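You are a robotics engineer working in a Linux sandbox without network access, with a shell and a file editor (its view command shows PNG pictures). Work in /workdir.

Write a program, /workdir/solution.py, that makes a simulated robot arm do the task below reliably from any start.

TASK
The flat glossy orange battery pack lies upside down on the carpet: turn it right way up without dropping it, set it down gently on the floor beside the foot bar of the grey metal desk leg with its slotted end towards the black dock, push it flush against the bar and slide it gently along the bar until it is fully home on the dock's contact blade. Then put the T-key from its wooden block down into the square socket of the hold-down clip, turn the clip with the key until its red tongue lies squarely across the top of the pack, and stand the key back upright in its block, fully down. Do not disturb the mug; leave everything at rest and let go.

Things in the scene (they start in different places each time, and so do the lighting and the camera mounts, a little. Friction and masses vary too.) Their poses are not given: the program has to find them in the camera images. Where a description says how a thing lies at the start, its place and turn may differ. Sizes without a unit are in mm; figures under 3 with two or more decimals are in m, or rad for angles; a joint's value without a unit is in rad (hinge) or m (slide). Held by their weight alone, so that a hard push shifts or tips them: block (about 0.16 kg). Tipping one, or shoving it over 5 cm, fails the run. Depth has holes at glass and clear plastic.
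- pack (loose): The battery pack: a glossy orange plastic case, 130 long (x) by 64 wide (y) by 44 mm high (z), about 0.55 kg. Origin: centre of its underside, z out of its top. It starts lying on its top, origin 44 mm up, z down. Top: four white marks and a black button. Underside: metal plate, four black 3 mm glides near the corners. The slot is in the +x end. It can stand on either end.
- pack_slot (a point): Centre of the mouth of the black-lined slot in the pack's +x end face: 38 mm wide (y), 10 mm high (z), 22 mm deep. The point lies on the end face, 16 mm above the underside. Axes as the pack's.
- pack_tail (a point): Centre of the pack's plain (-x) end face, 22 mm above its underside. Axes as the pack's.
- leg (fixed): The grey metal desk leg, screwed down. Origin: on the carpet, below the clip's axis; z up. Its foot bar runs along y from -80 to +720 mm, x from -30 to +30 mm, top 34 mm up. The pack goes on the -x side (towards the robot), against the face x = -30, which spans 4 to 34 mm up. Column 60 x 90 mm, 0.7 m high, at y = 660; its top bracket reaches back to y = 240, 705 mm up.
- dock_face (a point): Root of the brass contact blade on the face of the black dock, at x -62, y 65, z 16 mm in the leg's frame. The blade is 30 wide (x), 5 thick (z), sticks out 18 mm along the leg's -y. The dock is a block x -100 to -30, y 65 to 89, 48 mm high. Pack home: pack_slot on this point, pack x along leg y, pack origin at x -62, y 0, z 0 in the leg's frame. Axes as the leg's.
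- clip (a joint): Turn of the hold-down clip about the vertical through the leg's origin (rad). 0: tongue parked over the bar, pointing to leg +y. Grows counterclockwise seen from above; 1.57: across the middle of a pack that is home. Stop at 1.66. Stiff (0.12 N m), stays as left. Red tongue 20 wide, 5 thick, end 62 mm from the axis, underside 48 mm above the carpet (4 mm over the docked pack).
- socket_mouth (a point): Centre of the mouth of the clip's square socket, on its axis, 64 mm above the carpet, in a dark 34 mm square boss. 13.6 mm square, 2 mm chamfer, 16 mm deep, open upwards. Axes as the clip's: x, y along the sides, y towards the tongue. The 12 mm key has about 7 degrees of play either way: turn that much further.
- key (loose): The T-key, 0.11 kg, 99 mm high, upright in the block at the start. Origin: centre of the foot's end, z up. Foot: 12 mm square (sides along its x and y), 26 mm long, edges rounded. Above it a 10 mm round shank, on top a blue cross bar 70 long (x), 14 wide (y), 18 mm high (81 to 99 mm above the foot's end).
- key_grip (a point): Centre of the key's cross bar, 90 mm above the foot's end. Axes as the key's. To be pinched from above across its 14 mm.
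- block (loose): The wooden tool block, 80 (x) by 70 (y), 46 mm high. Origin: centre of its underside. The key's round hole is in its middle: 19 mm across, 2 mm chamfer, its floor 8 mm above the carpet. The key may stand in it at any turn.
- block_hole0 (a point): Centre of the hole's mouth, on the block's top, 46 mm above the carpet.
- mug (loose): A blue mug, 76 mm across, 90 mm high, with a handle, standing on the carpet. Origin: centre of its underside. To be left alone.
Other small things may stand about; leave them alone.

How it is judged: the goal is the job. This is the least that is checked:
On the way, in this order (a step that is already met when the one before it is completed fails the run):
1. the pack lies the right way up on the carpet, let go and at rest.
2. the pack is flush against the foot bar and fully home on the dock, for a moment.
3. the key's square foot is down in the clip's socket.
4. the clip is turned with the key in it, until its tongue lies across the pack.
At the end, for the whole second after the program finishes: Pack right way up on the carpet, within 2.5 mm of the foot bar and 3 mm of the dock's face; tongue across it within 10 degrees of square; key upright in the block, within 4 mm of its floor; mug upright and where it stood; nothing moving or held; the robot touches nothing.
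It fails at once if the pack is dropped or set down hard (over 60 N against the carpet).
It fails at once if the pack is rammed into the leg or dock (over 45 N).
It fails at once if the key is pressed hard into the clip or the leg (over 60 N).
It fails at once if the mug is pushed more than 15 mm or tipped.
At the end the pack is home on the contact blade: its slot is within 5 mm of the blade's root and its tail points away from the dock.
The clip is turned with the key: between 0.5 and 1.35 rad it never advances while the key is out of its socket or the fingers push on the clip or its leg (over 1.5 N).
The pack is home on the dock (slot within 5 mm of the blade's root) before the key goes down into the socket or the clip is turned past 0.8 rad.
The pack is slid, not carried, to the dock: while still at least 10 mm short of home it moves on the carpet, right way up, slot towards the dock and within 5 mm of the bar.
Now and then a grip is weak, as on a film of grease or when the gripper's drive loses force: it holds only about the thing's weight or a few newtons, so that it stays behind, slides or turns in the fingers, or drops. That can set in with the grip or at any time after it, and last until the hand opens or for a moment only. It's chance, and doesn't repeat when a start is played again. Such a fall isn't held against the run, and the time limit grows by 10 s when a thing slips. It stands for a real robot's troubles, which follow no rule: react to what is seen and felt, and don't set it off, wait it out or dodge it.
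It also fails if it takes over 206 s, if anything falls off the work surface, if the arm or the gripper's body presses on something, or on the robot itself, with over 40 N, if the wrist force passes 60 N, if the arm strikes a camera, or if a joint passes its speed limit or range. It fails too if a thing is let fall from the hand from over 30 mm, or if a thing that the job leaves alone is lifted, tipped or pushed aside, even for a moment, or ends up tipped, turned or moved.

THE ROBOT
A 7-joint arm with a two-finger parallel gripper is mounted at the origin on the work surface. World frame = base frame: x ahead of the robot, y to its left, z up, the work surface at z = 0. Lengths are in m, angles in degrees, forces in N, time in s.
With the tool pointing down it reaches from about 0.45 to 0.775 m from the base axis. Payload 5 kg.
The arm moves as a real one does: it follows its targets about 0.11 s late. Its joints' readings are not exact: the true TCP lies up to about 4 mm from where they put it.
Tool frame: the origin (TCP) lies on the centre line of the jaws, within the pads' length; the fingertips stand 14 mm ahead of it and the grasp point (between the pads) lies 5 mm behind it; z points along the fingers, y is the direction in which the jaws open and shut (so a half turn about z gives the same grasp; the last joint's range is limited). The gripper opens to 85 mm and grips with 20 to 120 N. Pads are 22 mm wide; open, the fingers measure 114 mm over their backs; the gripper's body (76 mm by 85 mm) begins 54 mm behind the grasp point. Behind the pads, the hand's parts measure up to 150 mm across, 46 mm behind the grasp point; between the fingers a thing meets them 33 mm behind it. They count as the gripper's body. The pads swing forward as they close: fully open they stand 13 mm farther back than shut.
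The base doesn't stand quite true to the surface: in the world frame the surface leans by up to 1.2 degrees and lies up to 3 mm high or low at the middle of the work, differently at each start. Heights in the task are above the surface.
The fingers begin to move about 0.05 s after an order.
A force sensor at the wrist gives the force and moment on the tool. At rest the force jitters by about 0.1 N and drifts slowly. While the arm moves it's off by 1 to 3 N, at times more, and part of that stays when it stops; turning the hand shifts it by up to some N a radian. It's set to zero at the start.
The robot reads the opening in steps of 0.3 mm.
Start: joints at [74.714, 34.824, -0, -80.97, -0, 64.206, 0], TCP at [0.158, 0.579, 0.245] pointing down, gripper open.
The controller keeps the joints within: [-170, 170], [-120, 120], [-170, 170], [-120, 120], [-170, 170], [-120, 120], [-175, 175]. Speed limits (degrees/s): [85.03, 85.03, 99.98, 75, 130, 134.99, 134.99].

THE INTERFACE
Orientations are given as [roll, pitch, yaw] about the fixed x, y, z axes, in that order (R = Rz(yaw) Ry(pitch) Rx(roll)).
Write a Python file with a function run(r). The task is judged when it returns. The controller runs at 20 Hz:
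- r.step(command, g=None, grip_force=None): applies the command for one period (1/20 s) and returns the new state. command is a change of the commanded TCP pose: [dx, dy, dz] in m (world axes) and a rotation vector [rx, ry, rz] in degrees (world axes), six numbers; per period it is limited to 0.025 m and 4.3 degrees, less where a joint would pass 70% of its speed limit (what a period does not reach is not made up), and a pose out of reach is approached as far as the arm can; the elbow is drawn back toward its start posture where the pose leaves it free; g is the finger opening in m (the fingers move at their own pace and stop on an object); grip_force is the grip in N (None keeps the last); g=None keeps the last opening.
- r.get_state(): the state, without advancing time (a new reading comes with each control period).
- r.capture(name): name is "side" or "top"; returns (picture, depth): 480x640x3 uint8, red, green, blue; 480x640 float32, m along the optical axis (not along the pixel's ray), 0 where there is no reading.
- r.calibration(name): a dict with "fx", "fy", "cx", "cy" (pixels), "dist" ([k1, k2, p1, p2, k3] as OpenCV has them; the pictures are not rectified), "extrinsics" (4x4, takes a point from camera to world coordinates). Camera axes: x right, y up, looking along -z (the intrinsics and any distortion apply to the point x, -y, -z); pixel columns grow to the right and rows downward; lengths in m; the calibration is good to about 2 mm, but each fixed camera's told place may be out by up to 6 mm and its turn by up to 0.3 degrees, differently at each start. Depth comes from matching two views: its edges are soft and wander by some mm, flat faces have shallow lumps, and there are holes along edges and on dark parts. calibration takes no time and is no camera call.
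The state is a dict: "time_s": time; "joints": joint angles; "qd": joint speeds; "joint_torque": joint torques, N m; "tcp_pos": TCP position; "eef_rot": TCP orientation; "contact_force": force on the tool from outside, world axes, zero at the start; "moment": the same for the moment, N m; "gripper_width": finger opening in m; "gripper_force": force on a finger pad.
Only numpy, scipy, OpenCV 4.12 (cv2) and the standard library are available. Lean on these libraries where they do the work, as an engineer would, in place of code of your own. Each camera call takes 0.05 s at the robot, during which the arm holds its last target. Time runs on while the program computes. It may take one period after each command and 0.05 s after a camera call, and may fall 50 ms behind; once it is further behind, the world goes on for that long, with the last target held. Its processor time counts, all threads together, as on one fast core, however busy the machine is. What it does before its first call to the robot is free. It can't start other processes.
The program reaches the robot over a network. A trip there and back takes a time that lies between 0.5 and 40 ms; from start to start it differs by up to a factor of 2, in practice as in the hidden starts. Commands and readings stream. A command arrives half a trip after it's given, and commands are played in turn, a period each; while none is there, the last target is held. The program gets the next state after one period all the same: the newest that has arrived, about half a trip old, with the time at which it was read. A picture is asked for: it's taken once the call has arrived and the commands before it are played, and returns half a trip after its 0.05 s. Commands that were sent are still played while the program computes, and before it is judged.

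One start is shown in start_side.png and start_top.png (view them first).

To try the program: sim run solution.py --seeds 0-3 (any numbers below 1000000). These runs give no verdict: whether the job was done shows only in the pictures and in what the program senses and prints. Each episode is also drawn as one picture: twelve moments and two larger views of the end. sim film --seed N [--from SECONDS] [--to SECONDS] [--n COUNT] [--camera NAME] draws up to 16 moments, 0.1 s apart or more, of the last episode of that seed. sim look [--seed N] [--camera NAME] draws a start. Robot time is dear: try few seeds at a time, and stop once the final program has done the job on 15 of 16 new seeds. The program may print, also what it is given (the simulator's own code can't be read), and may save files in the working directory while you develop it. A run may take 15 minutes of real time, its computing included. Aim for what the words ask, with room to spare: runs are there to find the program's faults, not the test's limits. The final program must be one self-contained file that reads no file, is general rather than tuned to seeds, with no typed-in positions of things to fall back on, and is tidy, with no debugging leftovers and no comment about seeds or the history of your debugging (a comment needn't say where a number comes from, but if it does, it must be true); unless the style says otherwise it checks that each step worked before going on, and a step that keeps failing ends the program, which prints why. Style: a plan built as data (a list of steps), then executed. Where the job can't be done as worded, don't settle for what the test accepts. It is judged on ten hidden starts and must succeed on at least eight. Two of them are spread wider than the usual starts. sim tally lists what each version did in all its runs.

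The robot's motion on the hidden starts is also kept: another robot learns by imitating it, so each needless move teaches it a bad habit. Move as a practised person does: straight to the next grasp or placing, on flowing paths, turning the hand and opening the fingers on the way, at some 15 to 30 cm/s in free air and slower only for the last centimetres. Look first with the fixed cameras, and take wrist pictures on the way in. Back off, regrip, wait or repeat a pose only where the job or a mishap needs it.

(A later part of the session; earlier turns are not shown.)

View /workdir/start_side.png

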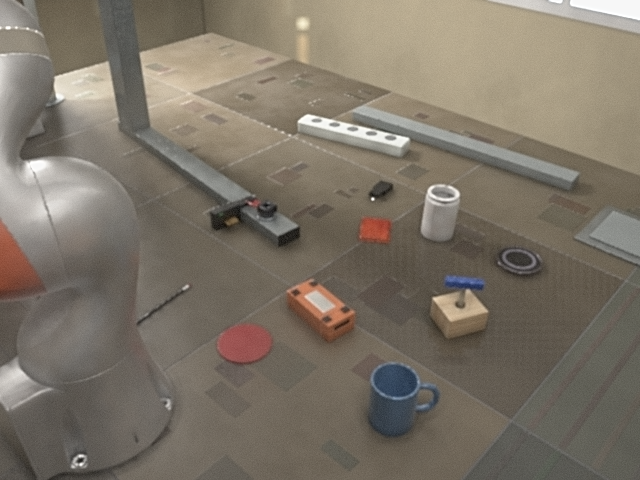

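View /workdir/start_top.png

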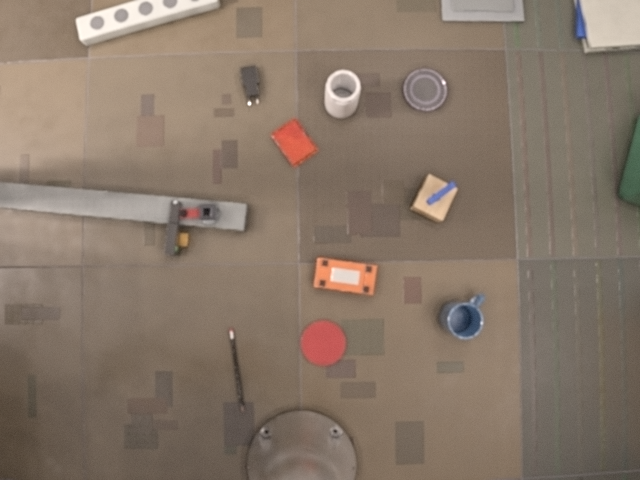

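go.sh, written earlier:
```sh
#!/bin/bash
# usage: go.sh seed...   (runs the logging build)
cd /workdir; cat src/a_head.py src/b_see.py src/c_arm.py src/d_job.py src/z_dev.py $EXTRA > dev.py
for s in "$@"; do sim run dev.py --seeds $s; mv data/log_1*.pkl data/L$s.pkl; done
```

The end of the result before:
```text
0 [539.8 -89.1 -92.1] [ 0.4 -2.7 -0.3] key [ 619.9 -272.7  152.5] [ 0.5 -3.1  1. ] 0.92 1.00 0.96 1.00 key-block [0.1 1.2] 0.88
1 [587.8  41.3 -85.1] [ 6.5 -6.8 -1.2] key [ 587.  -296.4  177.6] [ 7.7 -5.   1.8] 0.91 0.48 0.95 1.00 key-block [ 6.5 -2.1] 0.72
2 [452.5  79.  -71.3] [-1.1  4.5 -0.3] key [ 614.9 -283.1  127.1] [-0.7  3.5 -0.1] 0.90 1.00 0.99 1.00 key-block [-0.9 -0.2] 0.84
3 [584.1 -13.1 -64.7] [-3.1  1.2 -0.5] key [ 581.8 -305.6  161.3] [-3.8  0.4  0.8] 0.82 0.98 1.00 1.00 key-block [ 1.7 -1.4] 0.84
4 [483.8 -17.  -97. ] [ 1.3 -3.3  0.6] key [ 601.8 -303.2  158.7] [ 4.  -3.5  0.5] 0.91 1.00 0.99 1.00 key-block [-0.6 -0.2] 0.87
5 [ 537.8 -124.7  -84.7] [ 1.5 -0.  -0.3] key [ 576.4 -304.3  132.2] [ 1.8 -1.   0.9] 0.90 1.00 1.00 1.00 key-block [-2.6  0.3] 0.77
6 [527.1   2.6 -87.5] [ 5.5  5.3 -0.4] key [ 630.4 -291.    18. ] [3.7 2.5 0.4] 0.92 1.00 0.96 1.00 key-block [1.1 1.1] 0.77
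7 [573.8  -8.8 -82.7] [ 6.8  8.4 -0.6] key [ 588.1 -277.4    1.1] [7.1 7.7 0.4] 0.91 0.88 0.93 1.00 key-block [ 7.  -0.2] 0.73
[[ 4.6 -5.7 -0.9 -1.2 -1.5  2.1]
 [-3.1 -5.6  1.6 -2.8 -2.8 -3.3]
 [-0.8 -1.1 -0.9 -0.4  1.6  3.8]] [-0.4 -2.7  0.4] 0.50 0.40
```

```bash
cd /workdir && cat go.sh && wc -l src/*.py && cat src/a_head.py src/b_see.py
```

```bash
cd /workdir && cat src/c_arm.py src/z_dev.py
```

```bash
cd /workdir && head -c 29000 src/d_job.py
```

```bash
cd /workdir && tail -c +29001 src/d_job.py; sim tally
```

```text
#!/bin/bash
# usage: go.sh seed...   (runs the logging build)
cd /workdir; cat src/a_head.py src/b_see.py src/c_arm.py src/d_job.py src/z_dev.py $EXTRA > dev.py
for s in "$@"; do sim run dev.py --seeds $s; mv data/log_1*.pkl data/L$s.pkl; done
  121 src/a_head.py
  371 src/b_see.py
  230 src/c_arm.py
  670 src/d_job.py
    4 src/x_pre.py
   10 src/x_probe.py
   27 src/z_dev.py
 1433 total
"""Turn the battery pack over, slide it onto its dock and lock it down with the T-key.

The scene is measured with the two fixed cameras, a plan is built from it as a list of steps, and
the steps are executed in turn. Every step checks its own result; after a mishap the hand lets go,
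the scene is measured again and the plan is rebuilt from what is left to do.

Poses are 4x4 matrices in the floor frame (the world frame, leaned so that the carpet is z = 0).
Lengths are in m, angles in rad, forces in N.
"""
from collections import Counter, deque, namedtuple
from itertools import product

import cv2
import numpy as np
from scipy import ndimage
from scipy.optimize import least_squares
from scipy.spatial.transform import Rotation, Slerp

cv2.setNumThreads(1)
deg = np.radians
X, Y, UP = np.eye(3)

# The pack, in a frame at the centre of its 130 x 64 x 44 mm outline.
PACK_HALF = np.array([0.065, 0.032, 0.022])
GLIDE = 0.003
CASE = np.array(list(product((-0.065, 0.065), (-0.032, 0.032), (-0.022 + GLIDE, 0.022))))
PACK_WEIGHT = 5.6
# Its dark marks: the face's normal, the ends of a line along the mark, the step from there to the
# plain case on either side, and by what share the mark is darker.
Mark = namedtuple("Mark", "normal start end step contrast")
PACK_MARKS = [
    Mark(X, (0.065, -0.012, -0.007), (0.065, 0.012, -0.007), 0.010 * UP, 0.25),         # slot
    Mark(UP, (-0.047, 0, 0.022), (-0.044, 0, 0.022), 0.012 * Y, 0.15),                  # button
    Mark(UP, (0.042, -0.012, 0.022), (0.042, 0.012, 0.022), 0.005 * X, 0.04),           # seam
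    Mark(-UP, (0.042, -0.012, -0.019), (0.042, 0.012, -0.019), 0.005 * X, 0.04),
    *(Mark(-UP, (x, y - 0.002, -0.021), (x, y + 0.002, -0.021), 0.011 * X, 0.25)        # glides
      for x in (-0.048, 0.048) for y in (-0.022, 0.022))]

# The leg, in its own frame.
BAR_HALF_WIDTH, BAR_END, BAR_TOP = 0.030, -0.080, 0.034
BAR_FACE = np.array(list(product((-BAR_HALF_WIDTH, BAR_HALF_WIDTH), (BAR_END, 0.35), [BAR_TOP])))
PACK_HOME = np.array([-0.062, 0.0, 0.022])
SOCKET_MOUTH, SOCKET_FLOOR, TONGUE_TOP = 0.064, 0.048, 0.053

# The key, in a frame at the centre of its cross bar, and its block.
CROSS_BAR = np.array(list(product((-0.035, 0.035), (-0.007, 0.007), (-0.009, 0.009))))
KEY_LENGTH = 0.090
BLOCK_TOP, HOLE_FLOOR = 0.046, 0.008

# Weights on (red, green, blue) that make one thing stand out from its surroundings.
ORANGE, BLUE, GREY, RED = (1, -1, 0), (-0.5, -0.5, 1), (-0.5, 0, 1), (1, -3, 2)

WORK_MIDDLE = np.array([0.55, -0.05, 0.0])      # where the carpet is closest to the world's z = 0


class Mishap(Exception):
    """A step did not have the result it should have."""


# ---------------------------------------------------------------------------------- geometry

def pose(rot=np.eye(3), at=(0, 0, 0)):
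    matrix = np.eye(4)
    matrix[:3, :3], matrix[:3, 3] = rot, at
    return matrix


def about(axis, angle):
    return Rotation.from_rotvec(np.asarray(axis) * angle).as_matrix()


def place(frame, points):
    """Points given in `frame`, expressed in its parent."""
    return np.asarray(points, float) @ frame[:3, :3].T + frame[:3, 3]


def local(frame, points):
    """Points given in the parent of `frame`, expressed in `frame`."""
    return (np.asarray(points, float) - frame[:3, 3]) @ frame[:3, :3]


def shifted(frame, by):
    return pose(frame[:3, :3], frame[:3, 3] + by)


def unit(vector):
    return vector / np.linalg.norm(vector)


def heading(vector):
    return np.arctan2(vector[1], vector[0])


def wrap(angle, period=2 * np.pi):
    return (angle + period / 2) % period - period / 2


def rotation_between(a, b):
    """The rotation vector that takes the orientation of pose a to that of pose b."""
    return Rotation.from_matrix(b[:3, :3] @ a[:3, :3].T).as_rotvec()


def aligning(a, b):
    """The smallest rotation that takes direction a to direction b."""
    return Rotation.align_vectors([b], [a])[0].as_matrix()


def turned(frame, axis, angle):
    """The frame, turned about its own origin."""
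    return pose(about(axis, angle) @ frame[:3, :3], frame[:3, 3])


def half_size(pack, direction):
    """How far the pack reaches from its centre in a direction."""
    return np.abs(direction @ pack[:3, :3]) @ PACK_HALF


def resting(pack, gap=0.0):
    """The pack raised or lowered until it has this gap to the carpet."""
    return shifted(pack, (half_size(pack, UP) + gap - pack[2, 3]) * UP)


# ---------------------------------------------------------------------------------- cameras

class Camera:
    def __init__(self, r, name):
        cal = r.calibration(name)
        self.r, self.name = r, name
        self.matrix = np.array([[cal["fx"], 0, cal["cx"]], [0, cal["fy"], cal["cy"]], [0, 0, 1]])
        self.dist = np.asarray(cal["dist"], float)
        self.frame = np.asarray(cal["extrinsics"]) @ np.diag([1.0, -1, -1, 1])
        self.depth_scale = 1.0

    def project(self, points):
        seen = local(self.frame, points).reshape(-1, 1, 3)
        return cv2.projectPoints(seen, np.zeros(3), np.zeros(3), self.matrix, self.dist)[0][:, 0]

    def rays(self, pixels):
        flat = cv2.undistortPoints(np.asarray(pixels, float).reshape(-1, 1, 2), self.matrix, self.dist)
        return np.c_[flat[:, 0], np.ones(len(flat))] @ self.frame[:3, :3].T

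    def at_height(self, pixels, z):
        rays, eye = self.rays(pixels), self.frame[:3, 3]
        return eye + rays * ((z - eye[2]) / rays[:, 2:])

    def view(self):
        return View(self, *self.r.capture(self.name))


class View:
    """One picture with its depth."""

    def __init__(self, camera, picture, depth):
        self.camera, self.picture, self.depth = camera, picture, depth

    def points(self, mask=None, stride=1):
        """The pixels of `mask` that have a depth, and their places."""
        known = self.depth > 0 if mask is None else mask & (self.depth > 0)
        rows, cols = (stride * index for index in np.nonzero(known[::stride, ::stride]))
        pixels = np.c_[cols, rows]
        if not len(pixels):
            return pixels, np.zeros((0, 3))
        depth = self.depth[rows, cols, None] * self.camera.depth_scale
        return pixels, self.camera.frame[:3, 3] + self.camera.rays(pixels) * depth

    def colours(self, pixels):
        grid = np.asarray(pixels, np.float32).reshape(-1, 2).T
        return np.stack([ndimage.map_coordinates(self.picture[..., k], grid[::-1], float, order=1)
                         for k in range(3)], -1).reshape(*np.shape(pixels)[:-1], 3)

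    def coloured(self, hues, saturation):
        """Mask of the pixels whose hue (degrees) is in a range and that are saturated enough."""
        hsv = cv2.cvtColor(cv2.blur(self.picture, (3, 3)), cv2.COLOR_RGB2HSV)
        return cv2.inRange(hsv, (hues[0] / 2, 255 * saturation, 40), (hues[1] / 2, 255, 255)) > 0


def floor_plane(view):
    """Normal of the carpet, and a point on it, as a camera's depth shows them."""
    points = view.points(stride=4)[1]
    points = points[np.linalg.norm(points - WORK_MIDDLE, axis=1) < 0.5]
    terms = np.c_[points[:, :2] - WORK_MIDDLE[:2], np.ones(len(points))]
    fit = np.zeros(3)
    for band in (0.03, 0.015, 0.008, 0.006):
        near = np.abs(terms @ fit - points[:, 2]) < band
        fit = np.linalg.lstsq(terms[near], points[near, 2], rcond=None)[0]
    return unit(np.r_[-fit[:2], 1]), WORK_MIDDLE + fit[2] * UP


def level_cameras(views):
    """Puts the cameras in the floor frame, and returns that frame's pose in the world."""
    planes = [floor_plane(view) for view in views]
    lean = aligning(UP, unit(sum(normal for normal, _ in planes)))
    floor = pose(lean, WORK_MIDDLE - lean @ WORK_MIDDLE)
    for view, (normal, point) in zip(views, planes):
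        camera = view.camera
        eye = local(floor, camera.frame[:3, 3])
        measured_height = (camera.frame[:3, 3] - point) @ normal
        eye[2] += 0.3 * (measured_height - eye[2])      # the told height is the better of the two
        camera.depth_scale = eye[2] / measured_height
        camera.frame = pose(aligning(normal, UP) @ camera.frame[:3, :3], eye)
    return floor


def outline_edges(view, solid, tint, reach):
    """Searches across the outline of a convex solid for the places where `tint` falls off.

    Returns the outline's sample points as weights on the solid's corners, the outline's normals,
    the edge pixels found and the share of the samples that have one.
    """
    pixels = view.camera.project(solid)
    hull = cv2.convexHull(pixels.astype(np.float32), returnPoints=False)[:, 0]
    mix, normals = [], []
    for i, j in zip(hull, np.roll(hull, -1)):
        side = pixels[j] - pixels[i]
        length = np.linalg.norm(side)
        normal = np.array([side[1], -side[0]]) / max(length, 1e-6)
        normal *= np.sign(normal @ (pixels[i] - pixels.mean(axis=0)))
        for share in np.arange(2, length - 1.9, max(1.5, length / 40)) / length:
            mix.append(np.eye(len(solid))[i] * (1 - share) + np.eye(len(solid))[j] * share)
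            normals.append(normal)
    mix, normals = np.array(mix), np.array(normals)
    start = view.camera.project(mix @ solid)
    offsets = np.arange(-reach - 2, reach + 2.1, 0.25)
    profiles = view.colours(start[:, None] + offsets[:, None] * normals[:, None]) @ tint
    fall = -ndimage.gaussian_filter1d(profiles, 3, axis=1, order=1)[:, 8:-8] * 4
    best = fall.argmax(axis=1)
    found = (best > 0) & (best < fall.shape[1] - 1)
    found &= fall.max(axis=1) > max(3.0, 0.3 * np.percentile(fall.max(axis=1), 75))
    edges = start + offsets[8:-8][best, None] * normals
    return mix[found], normals[found], edges[found], found.size


def fit_outline(view, shape, tint, posed, give, reaches=(5, 3, 2)):
    """Fits the outline of `shape` (corners of a convex solid) to a picture.

    `posed` makes a pose from some parameters, which start at zero and are expected to change by
    about `give`; how far the colour bleeds over the outline is fitted along with them. Returns the
    pose and the share of the outline that lies on an edge.
    """
    def misfit(x):
        outline = view.camera.project(mix @ place(posed(x[1:] * give), shape))
        return np.r_[((outline - edges) * normals).sum(axis=1) + x[0], 0.3 * x]

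    x = np.zeros(len(give) + 1)
    for reach in reaches:
        solid = place(posed(x[1:] * give), shape)
        mix, normals, edges, samples = outline_edges(view, solid, tint, reach)
        if len(mix) < 8:
            return posed(0 * x[1:]), 0.0
        fit = least_squares(misfit, x, loss="cauchy", f_scale=reach / 3, max_nfev=8, xtol=1e-3)
        x = fit.x
    return posed(x[1:] * give), np.sum(np.abs(fit.fun[:-len(x)]) < 1) / samples


def fit_on_floor(view, shape, tint, start, reaches=(5, 3, 2)):
    """fit_outline for a thing that may be shifted along the floor and turned about the vertical."""
    if view.camera.name == "top":       # from above, the sides are too dim to count
        shape = shape[np.argsort(place(start, shape)[:, 2])[-4:]]
    return fit_outline(view, shape, tint, lambda x: turned(shifted(start, (x[0], x[1], 0)), UP, x[2]),
                       (0.01, 0.01, 0.1), reaches)


def fit_in_hand(view, shape, tint, start, jaws, turn=0.2, reaches=(7, 4, 2)):
    """fit_outline for a thing that may have slid and turned between the jaws."""
    ahead = np.cross(jaws, UP)
    return fit_outline(view, shape, tint,
                       lambda x: turned(shifted(start, x[0] * ahead + x[1] * UP), jaws, x[2]),
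                       (0.01, 0.01, turn), reaches)


def largest_patch(pixels):
    """Which of the pixels belong to the largest connected patch."""
    mask = np.zeros((480, 640), np.uint8)
    mask[pixels[:, 1], pixels[:, 0]] = 1
    labels = cv2.connectedComponents(cv2.dilate(mask, np.ones((5, 5), np.uint8)))[1]
    labels = labels[pixels[:, 1], pixels[:, 0]]
    return labels == np.bincount(labels).argmax()


def footprint(points):
    """Centre of the smallest rectangle round points, and the heading of its long side."""
    centre, size, angle = cv2.minAreaRect((points[:, :2] * 1000).astype(np.float32))
    return np.array(centre) / 1000, deg(angle if size[0] > size[1] else angle + 90)


# ---------------------------------------------------------------------------------- finding things

def marks_agreement(view, pack):
    """Evidence for (positive) or against the pack's dark marks being where this pose puts them."""
    eye, score = local(pack, view.camera.frame[:3, 3]), 0.0
    for mark in PACK_MARKS:
        facing = unit(eye - mark.start) @ mark.normal
        if facing > 0.2:
            line = np.linspace(mark.start, mark.end, 9)
            spots = place(pack, np.vstack([line, line + mark.step, line - mark.step]))
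            on, *beside = view.colours(view.camera.project(spots))[:, 0].reshape(3, -1).mean(axis=1)
            darker = 1 - on / max(np.mean(beside), 1)
            score += facing * (np.clip(darker / mark.contrast, 0, 1) - 0.5)
    return score


def find_pack(top, side):
    """The pose of the pack, resting on any of its faces."""
    pixels, points = top.points(top.coloured((11, 28), 0.5))
    raised = (points[:, 2] > 0.025) & (points[:, 2] < 0.16)
    if raised.sum() < 100:
        raise Mishap("the pack is not to be seen")
    pixels, points = pixels[raised], points[raised]
    patch = largest_patch(pixels)
    pixels, heights = pixels[patch], points[patch, 2]
    upright_axis = np.argmin(np.abs(2 * PACK_HALF - np.percentile(heights, 75)))
    height = 2 * PACK_HALF[upright_axis]
    centre, yaw = footprint(top.camera.at_height(pixels[heights > height - 0.02], height))
    on_end, on_side, flat = np.c_[UP, X, Y], np.c_[X, UP, -Y], np.eye(3)
    rough = pose(about(UP, yaw) @ (on_end, on_side, flat)[upright_axis], np.r_[centre, height / 2])
    twins = [pose(np.diag(signs)) for signs in ((1, 1, 1), (1, -1, -1), (-1, 1, -1), (-1, -1, 1))]
    fits = [fit_on_floor(view, CASE, ORANGE, rough, (7, 4, 2))[0] for view in (top, side)]
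    twin = max(twins, key=lambda t: marks_agreement(top, fits[0] @ t)
               + marks_agreement(side, fits[1] @ t))
    pack, share = fit_on_floor(top, CASE, ORANGE, fits[0] @ twin, (3, 2))
    if share < 0.4:
        raise Mishap("the pack's outline is not clear")
    return pack


def find_leg(top):
    """The leg's pose, from the longest thing that is as high as its foot bar."""
    pixels, points = top.points(~top.coloured((11, 28), 0.45), stride=2)
    level = np.abs(points[:, 2] - BAR_TOP) < 0.008
    mask = np.zeros((240, 320), np.uint8)
    mask[pixels[level, 1] // 2, pixels[level, 0] // 2] = 1
    mask = cv2.morphologyEx(mask, cv2.MORPH_CLOSE, np.ones((3, 3), np.uint8))
    mask = cv2.morphologyEx(mask, cv2.MORPH_OPEN, np.ones((5, 5), np.uint8))
    red = top.points(top.coloured((0, 9), 0.35) | top.coloured((345, 360), 0.35))[1]
    red = red[np.abs(red[:, 2] - TONGUE_TOP) < 0.015]
    if len(red) < 10:
        raise Mishap("the clip's tongue is not to be seen")
    labels = cv2.connectedComponents(mask)[1]
    patches = [top.camera.at_height(2 * np.argwhere(labels == k)[:, ::-1], BAR_TOP)
               for k in range(1, labels.max() + 1)]
    patches = [p for p in patches
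               if np.sum(np.linalg.norm(red[:, None] - p[::3], axis=2).min(axis=1) < 0.07) >= 10]
    if not patches:
        raise Mishap("the leg's foot bar is not to be seen")
    bar = max(patches, key=len)
    line = cv2.fitLine(bar[:, :2].astype(np.float32) * 1000, cv2.DIST_HUBER, 30, 0.01, 0.001)[:, 0]
    along, middle = np.r_[line[:2], 0], np.r_[line[2:] / 1000, 0]
    along *= np.sign((middle - np.median(red, axis=0)) @ along)
    axes = pose(about(UP, heading(along) - np.pi / 2), middle)
    # The bar's free end is where the run of raised carpet along its centre line stops.
    near = local(axes, points[points[:, 2] > BAR_TOP / 2])
    run = np.sort(near[(np.abs(near[:, 0]) < 0.015) & (near[:, 1] < 0), 1])[::-1]
    end = run[np.argmax(np.r_[-np.diff(run), 1] > 0.008)]
    rough = shifted(axes, along * (end - BAR_END))
    leg, share = fit_on_floor(top, BAR_FACE, GREY, rough, (7, 3, 2))
    if share < 0.4:
        raise Mishap("the foot bar's outline is not clear")
    return leg


def find_clip_angle(top, leg):
    """The direction in which the red tongue leaves the clip's axis."""
    angles = deg(np.arange(-30, 126.0))
    strip = np.array([(x, y, TONGUE_TOP) for x in np.linspace(-0.009, 0.009, 7)
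                      for y in np.linspace(0.022, 0.040, 7)])
    spots = np.einsum("aij,nj->ani", Rotation.from_euler("z", angles).as_matrix(), strip)
    colours = top.colours(top.camera.project(place(leg, spots.reshape(-1, 3))))
    redness = (colours @ RED).reshape(len(angles), -1).mean(axis=1)
    if redness.max() - np.median(redness) < 20:
        raise Mishap("the clip's tongue is not to be seen")
    weights = np.maximum(redness - (redness.max() + np.median(redness)) / 2, 0)
    return np.average(angles, weights=weights)


def shank_side(top, bar):
    """The way a lying key's shank points: to the side of the cross bar where the floor is higher."""
    points = local(bar, top.points()[1])
    near = (np.abs(points[:, 0]) < 0.025) & (np.abs(np.abs(points[:, 1]) - 0.055) < 0.030)
    points = points[near]
    ridge = np.where(np.abs(points[:, 0]) < 0.006, 1.0, -0.3) * np.clip(points[:, 2], -0.015, 0.01)
    return bar[:3, 1] * np.sign(ridge[points[:, 1] > 0].mean() - ridge[points[:, 1] < 0].mean())


def find_key(top, leg):
    """The key's pose, and where it is: "block", "socket" or "floor"."""
    mask = top.coloured((220, 255), 0.25)
    _, labels, stats, _ = cv2.connectedComponentsWithStats(mask.astype(np.uint8))
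    candidates = []
    for k in np.nonzero((stats[:, 4] > 60) & (stats[:, 4] < 600))[0]:
        points = top.points(labels == k)[1]
        if len(points) < 15 or np.hypot(*points[0, :2]) > 0.85:
            continue
        if np.percentile(points[:, 2], 80) < 0.075:
            where, height = "floor", max(0.007, np.median(points[:, 2]) - 0.007)
        elif np.linalg.norm(np.median(points[:, :2], axis=0) - leg[:2, 3]) < 0.03:
            where, height = "socket", SOCKET_FLOOR + KEY_LENGTH
        else:
            where, height = "block", HOLE_FLOOR + KEY_LENGTH
        centre, yaw = footprint(top.camera.at_height(np.argwhere(labels == k)[:, ::-1], height))
        rough = pose(about(UP, yaw), np.r_[centre, height])
        if where == "floor":
            shank = shank_side(top, rough)
            rough[:3, :3] = np.c_[np.cross(UP, -shank), UP, -shank]
        key, share = fit_on_floor(top, CROSS_BAR, BLUE, rough, (3, 2))
        candidates.append((share, key, where))
    share, key, where = max(candidates, key=lambda c: c[0], default=(0, None, None))
    if share < 0.5:
        raise Mishap("the key is not to be seen")
    return key, where


def find_held_key(side, expected, jaws, pitches):
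    """The pose of a key that may have slid in the fingers, or None if too little of it shows."""
    pixels = np.argwhere(side.coloured((215, 260), 0.25))[:, ::-1]
    pixels = pixels[np.linalg.norm(pixels - side.camera.project(expected[:3, 3]), axis=1) < 32]
    if len(pixels) < 25:
        return None

    def merit(fit):
        """Much of the outline on edges, and little blue left outside it."""
        hull = cv2.convexHull(side.camera.project(place(fit[0], CROSS_BAR)).astype(np.float32))
        outside = [cv2.pointPolygonTest(hull, p.tolist(), True) < -2 for p in pixels[::3].astype(float)]
        return fit[1] - np.mean(outside)

    starts = [turned(shifted(expected, rise * UP), jaws, pitch)
              for rise in (0, -0.010, -0.020, 0.010) for pitch in pitches]
    give = 0.2 if len(pitches) > 1 else 0.01
    fits = [fit_in_hand(side, CROSS_BAR, BLUE, start, jaws, give, (4, 2)) for start in starts]
    best = max(fits, key=merit)
    return best[0] if merit(best) > 0.15 else None


def link(half_width, *joints):
    """Corners of a link of the hand's right side: joints are (y, z, radius) in mm in the tool frame."""
    return np.array([(x, y + r * np.cos(a), z + r * np.sin(a)) for y, z, r in joints
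                     for a in np.arange(8) * np.pi / 4 for x in (-half_width, half_width)]) / 1000


# The dark parts of the open hand, as convex pieces: inner and outer links, knuckles, fingers, body.
HAND = [link(16, (7, -87, 6), (50, -52, 6)), link(11, (48, -96, 6), (67, -49, 6)),
        link(10, (67, -49, 6), (50, -52, 6), (53, -40, 4)), link(6, (49, -32, 5.5), (49, -4.5, 5.5))]
HAND += [piece * (1, -1, 1) for piece in HAND]
HAND.append(np.vstack([link(9, (-20, -67, 7), (20, -67, 7)),
                       [(0.041 * np.cos(a), 0.041 * np.sin(a), z)
                        for a in np.arange(12) * np.pi / 6 for z in (-0.102, -0.150)]]))
HAND_BIAS = 0.004       # a leaning hand matches this much towards its lower side, as compared with touch


def hand_shift(view, hand):
    """How many pixels from its place the open hand's dark outline shows, and how well it matches."""
    zoom, half, reach = 3, 60, 9
    centre = np.round(view.camera.project(place(hand, -0.05 * UP))[0])

    def drawn(pieces):
        mask = np.zeros((2 * half * zoom,) * 2, np.uint8)
        for piece in pieces:
            pixels = (view.camera.project(place(hand, piece)) - centre + half) * zoom
            cv2.fillConvexPoly(mask, cv2.convexHull(np.round(pixels).astype(np.int32)), 255)
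        return mask

    def edges(image):
        image = cv2.GaussianBlur(image.astype(np.float32), (0, 0), zoom)
        return np.dstack(np.gradient(image))

    front = np.vstack(HAND)
    front = cv2.dilate(drawn([front[front[:, 2] > -0.080]]), np.ones((5 * zoom,) * 2, np.uint8))
    model = edges(drawn(HAND) / -255) * (front[..., None] > 0)
    shift = (half + reach - centre) * zoom
    patch = cv2.warpAffine(view.picture[..., 0], np.c_[zoom * np.eye(2), shift], (2 * (half + reach) * zoom,) * 2)
    seen = edges(np.log(patch + 30.0))
    seen /= np.linalg.norm(seen, axis=2, keepdims=True) + 0.03
    scores = cv2.matchTemplate(seen, model.astype(np.float32), cv2.TM_CCORR)
    _, best, _, at = cv2.minMaxLoc(scores)
    return np.array(at) / zoom - reach, best / np.linalg.norm(model, axis=2).sum()


def find_hand_offset(views, hand):
    """By how much the arm's reading of the open hand's place exceeds the cameras', or None."""
    hand = shifted(hand, -HAND_BIAS * hand[:3, 0] * np.sign(hand[2, 0]))
    middle = place(hand, -0.05 * UP)
    rows, shifts = [np.diag([20.0, 20, 150])], [np.zeros(3)]        # expected to be small, most of all in z
    for view in views:
        shift, match = hand_shift(view, hand)
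        note('hand', view.camera.name, '%.2f' % match)
        if match > 0.3:
            pixels = view.camera.project(middle + 0.001 * np.vstack([np.zeros(3), np.eye(3)]))
            rows.append((pixels[1:] - pixels[0]).T / 0.001)
            shifts.append(shift)
    offset, misfit = np.linalg.lstsq(np.vstack(rows), -np.hstack(shifts), rcond=None)[:2]
    note('hand offset', offset, '%.2f' % misfit[0])
    return offset if len(rows) == 3 and misfit[0] < 6 else None
```

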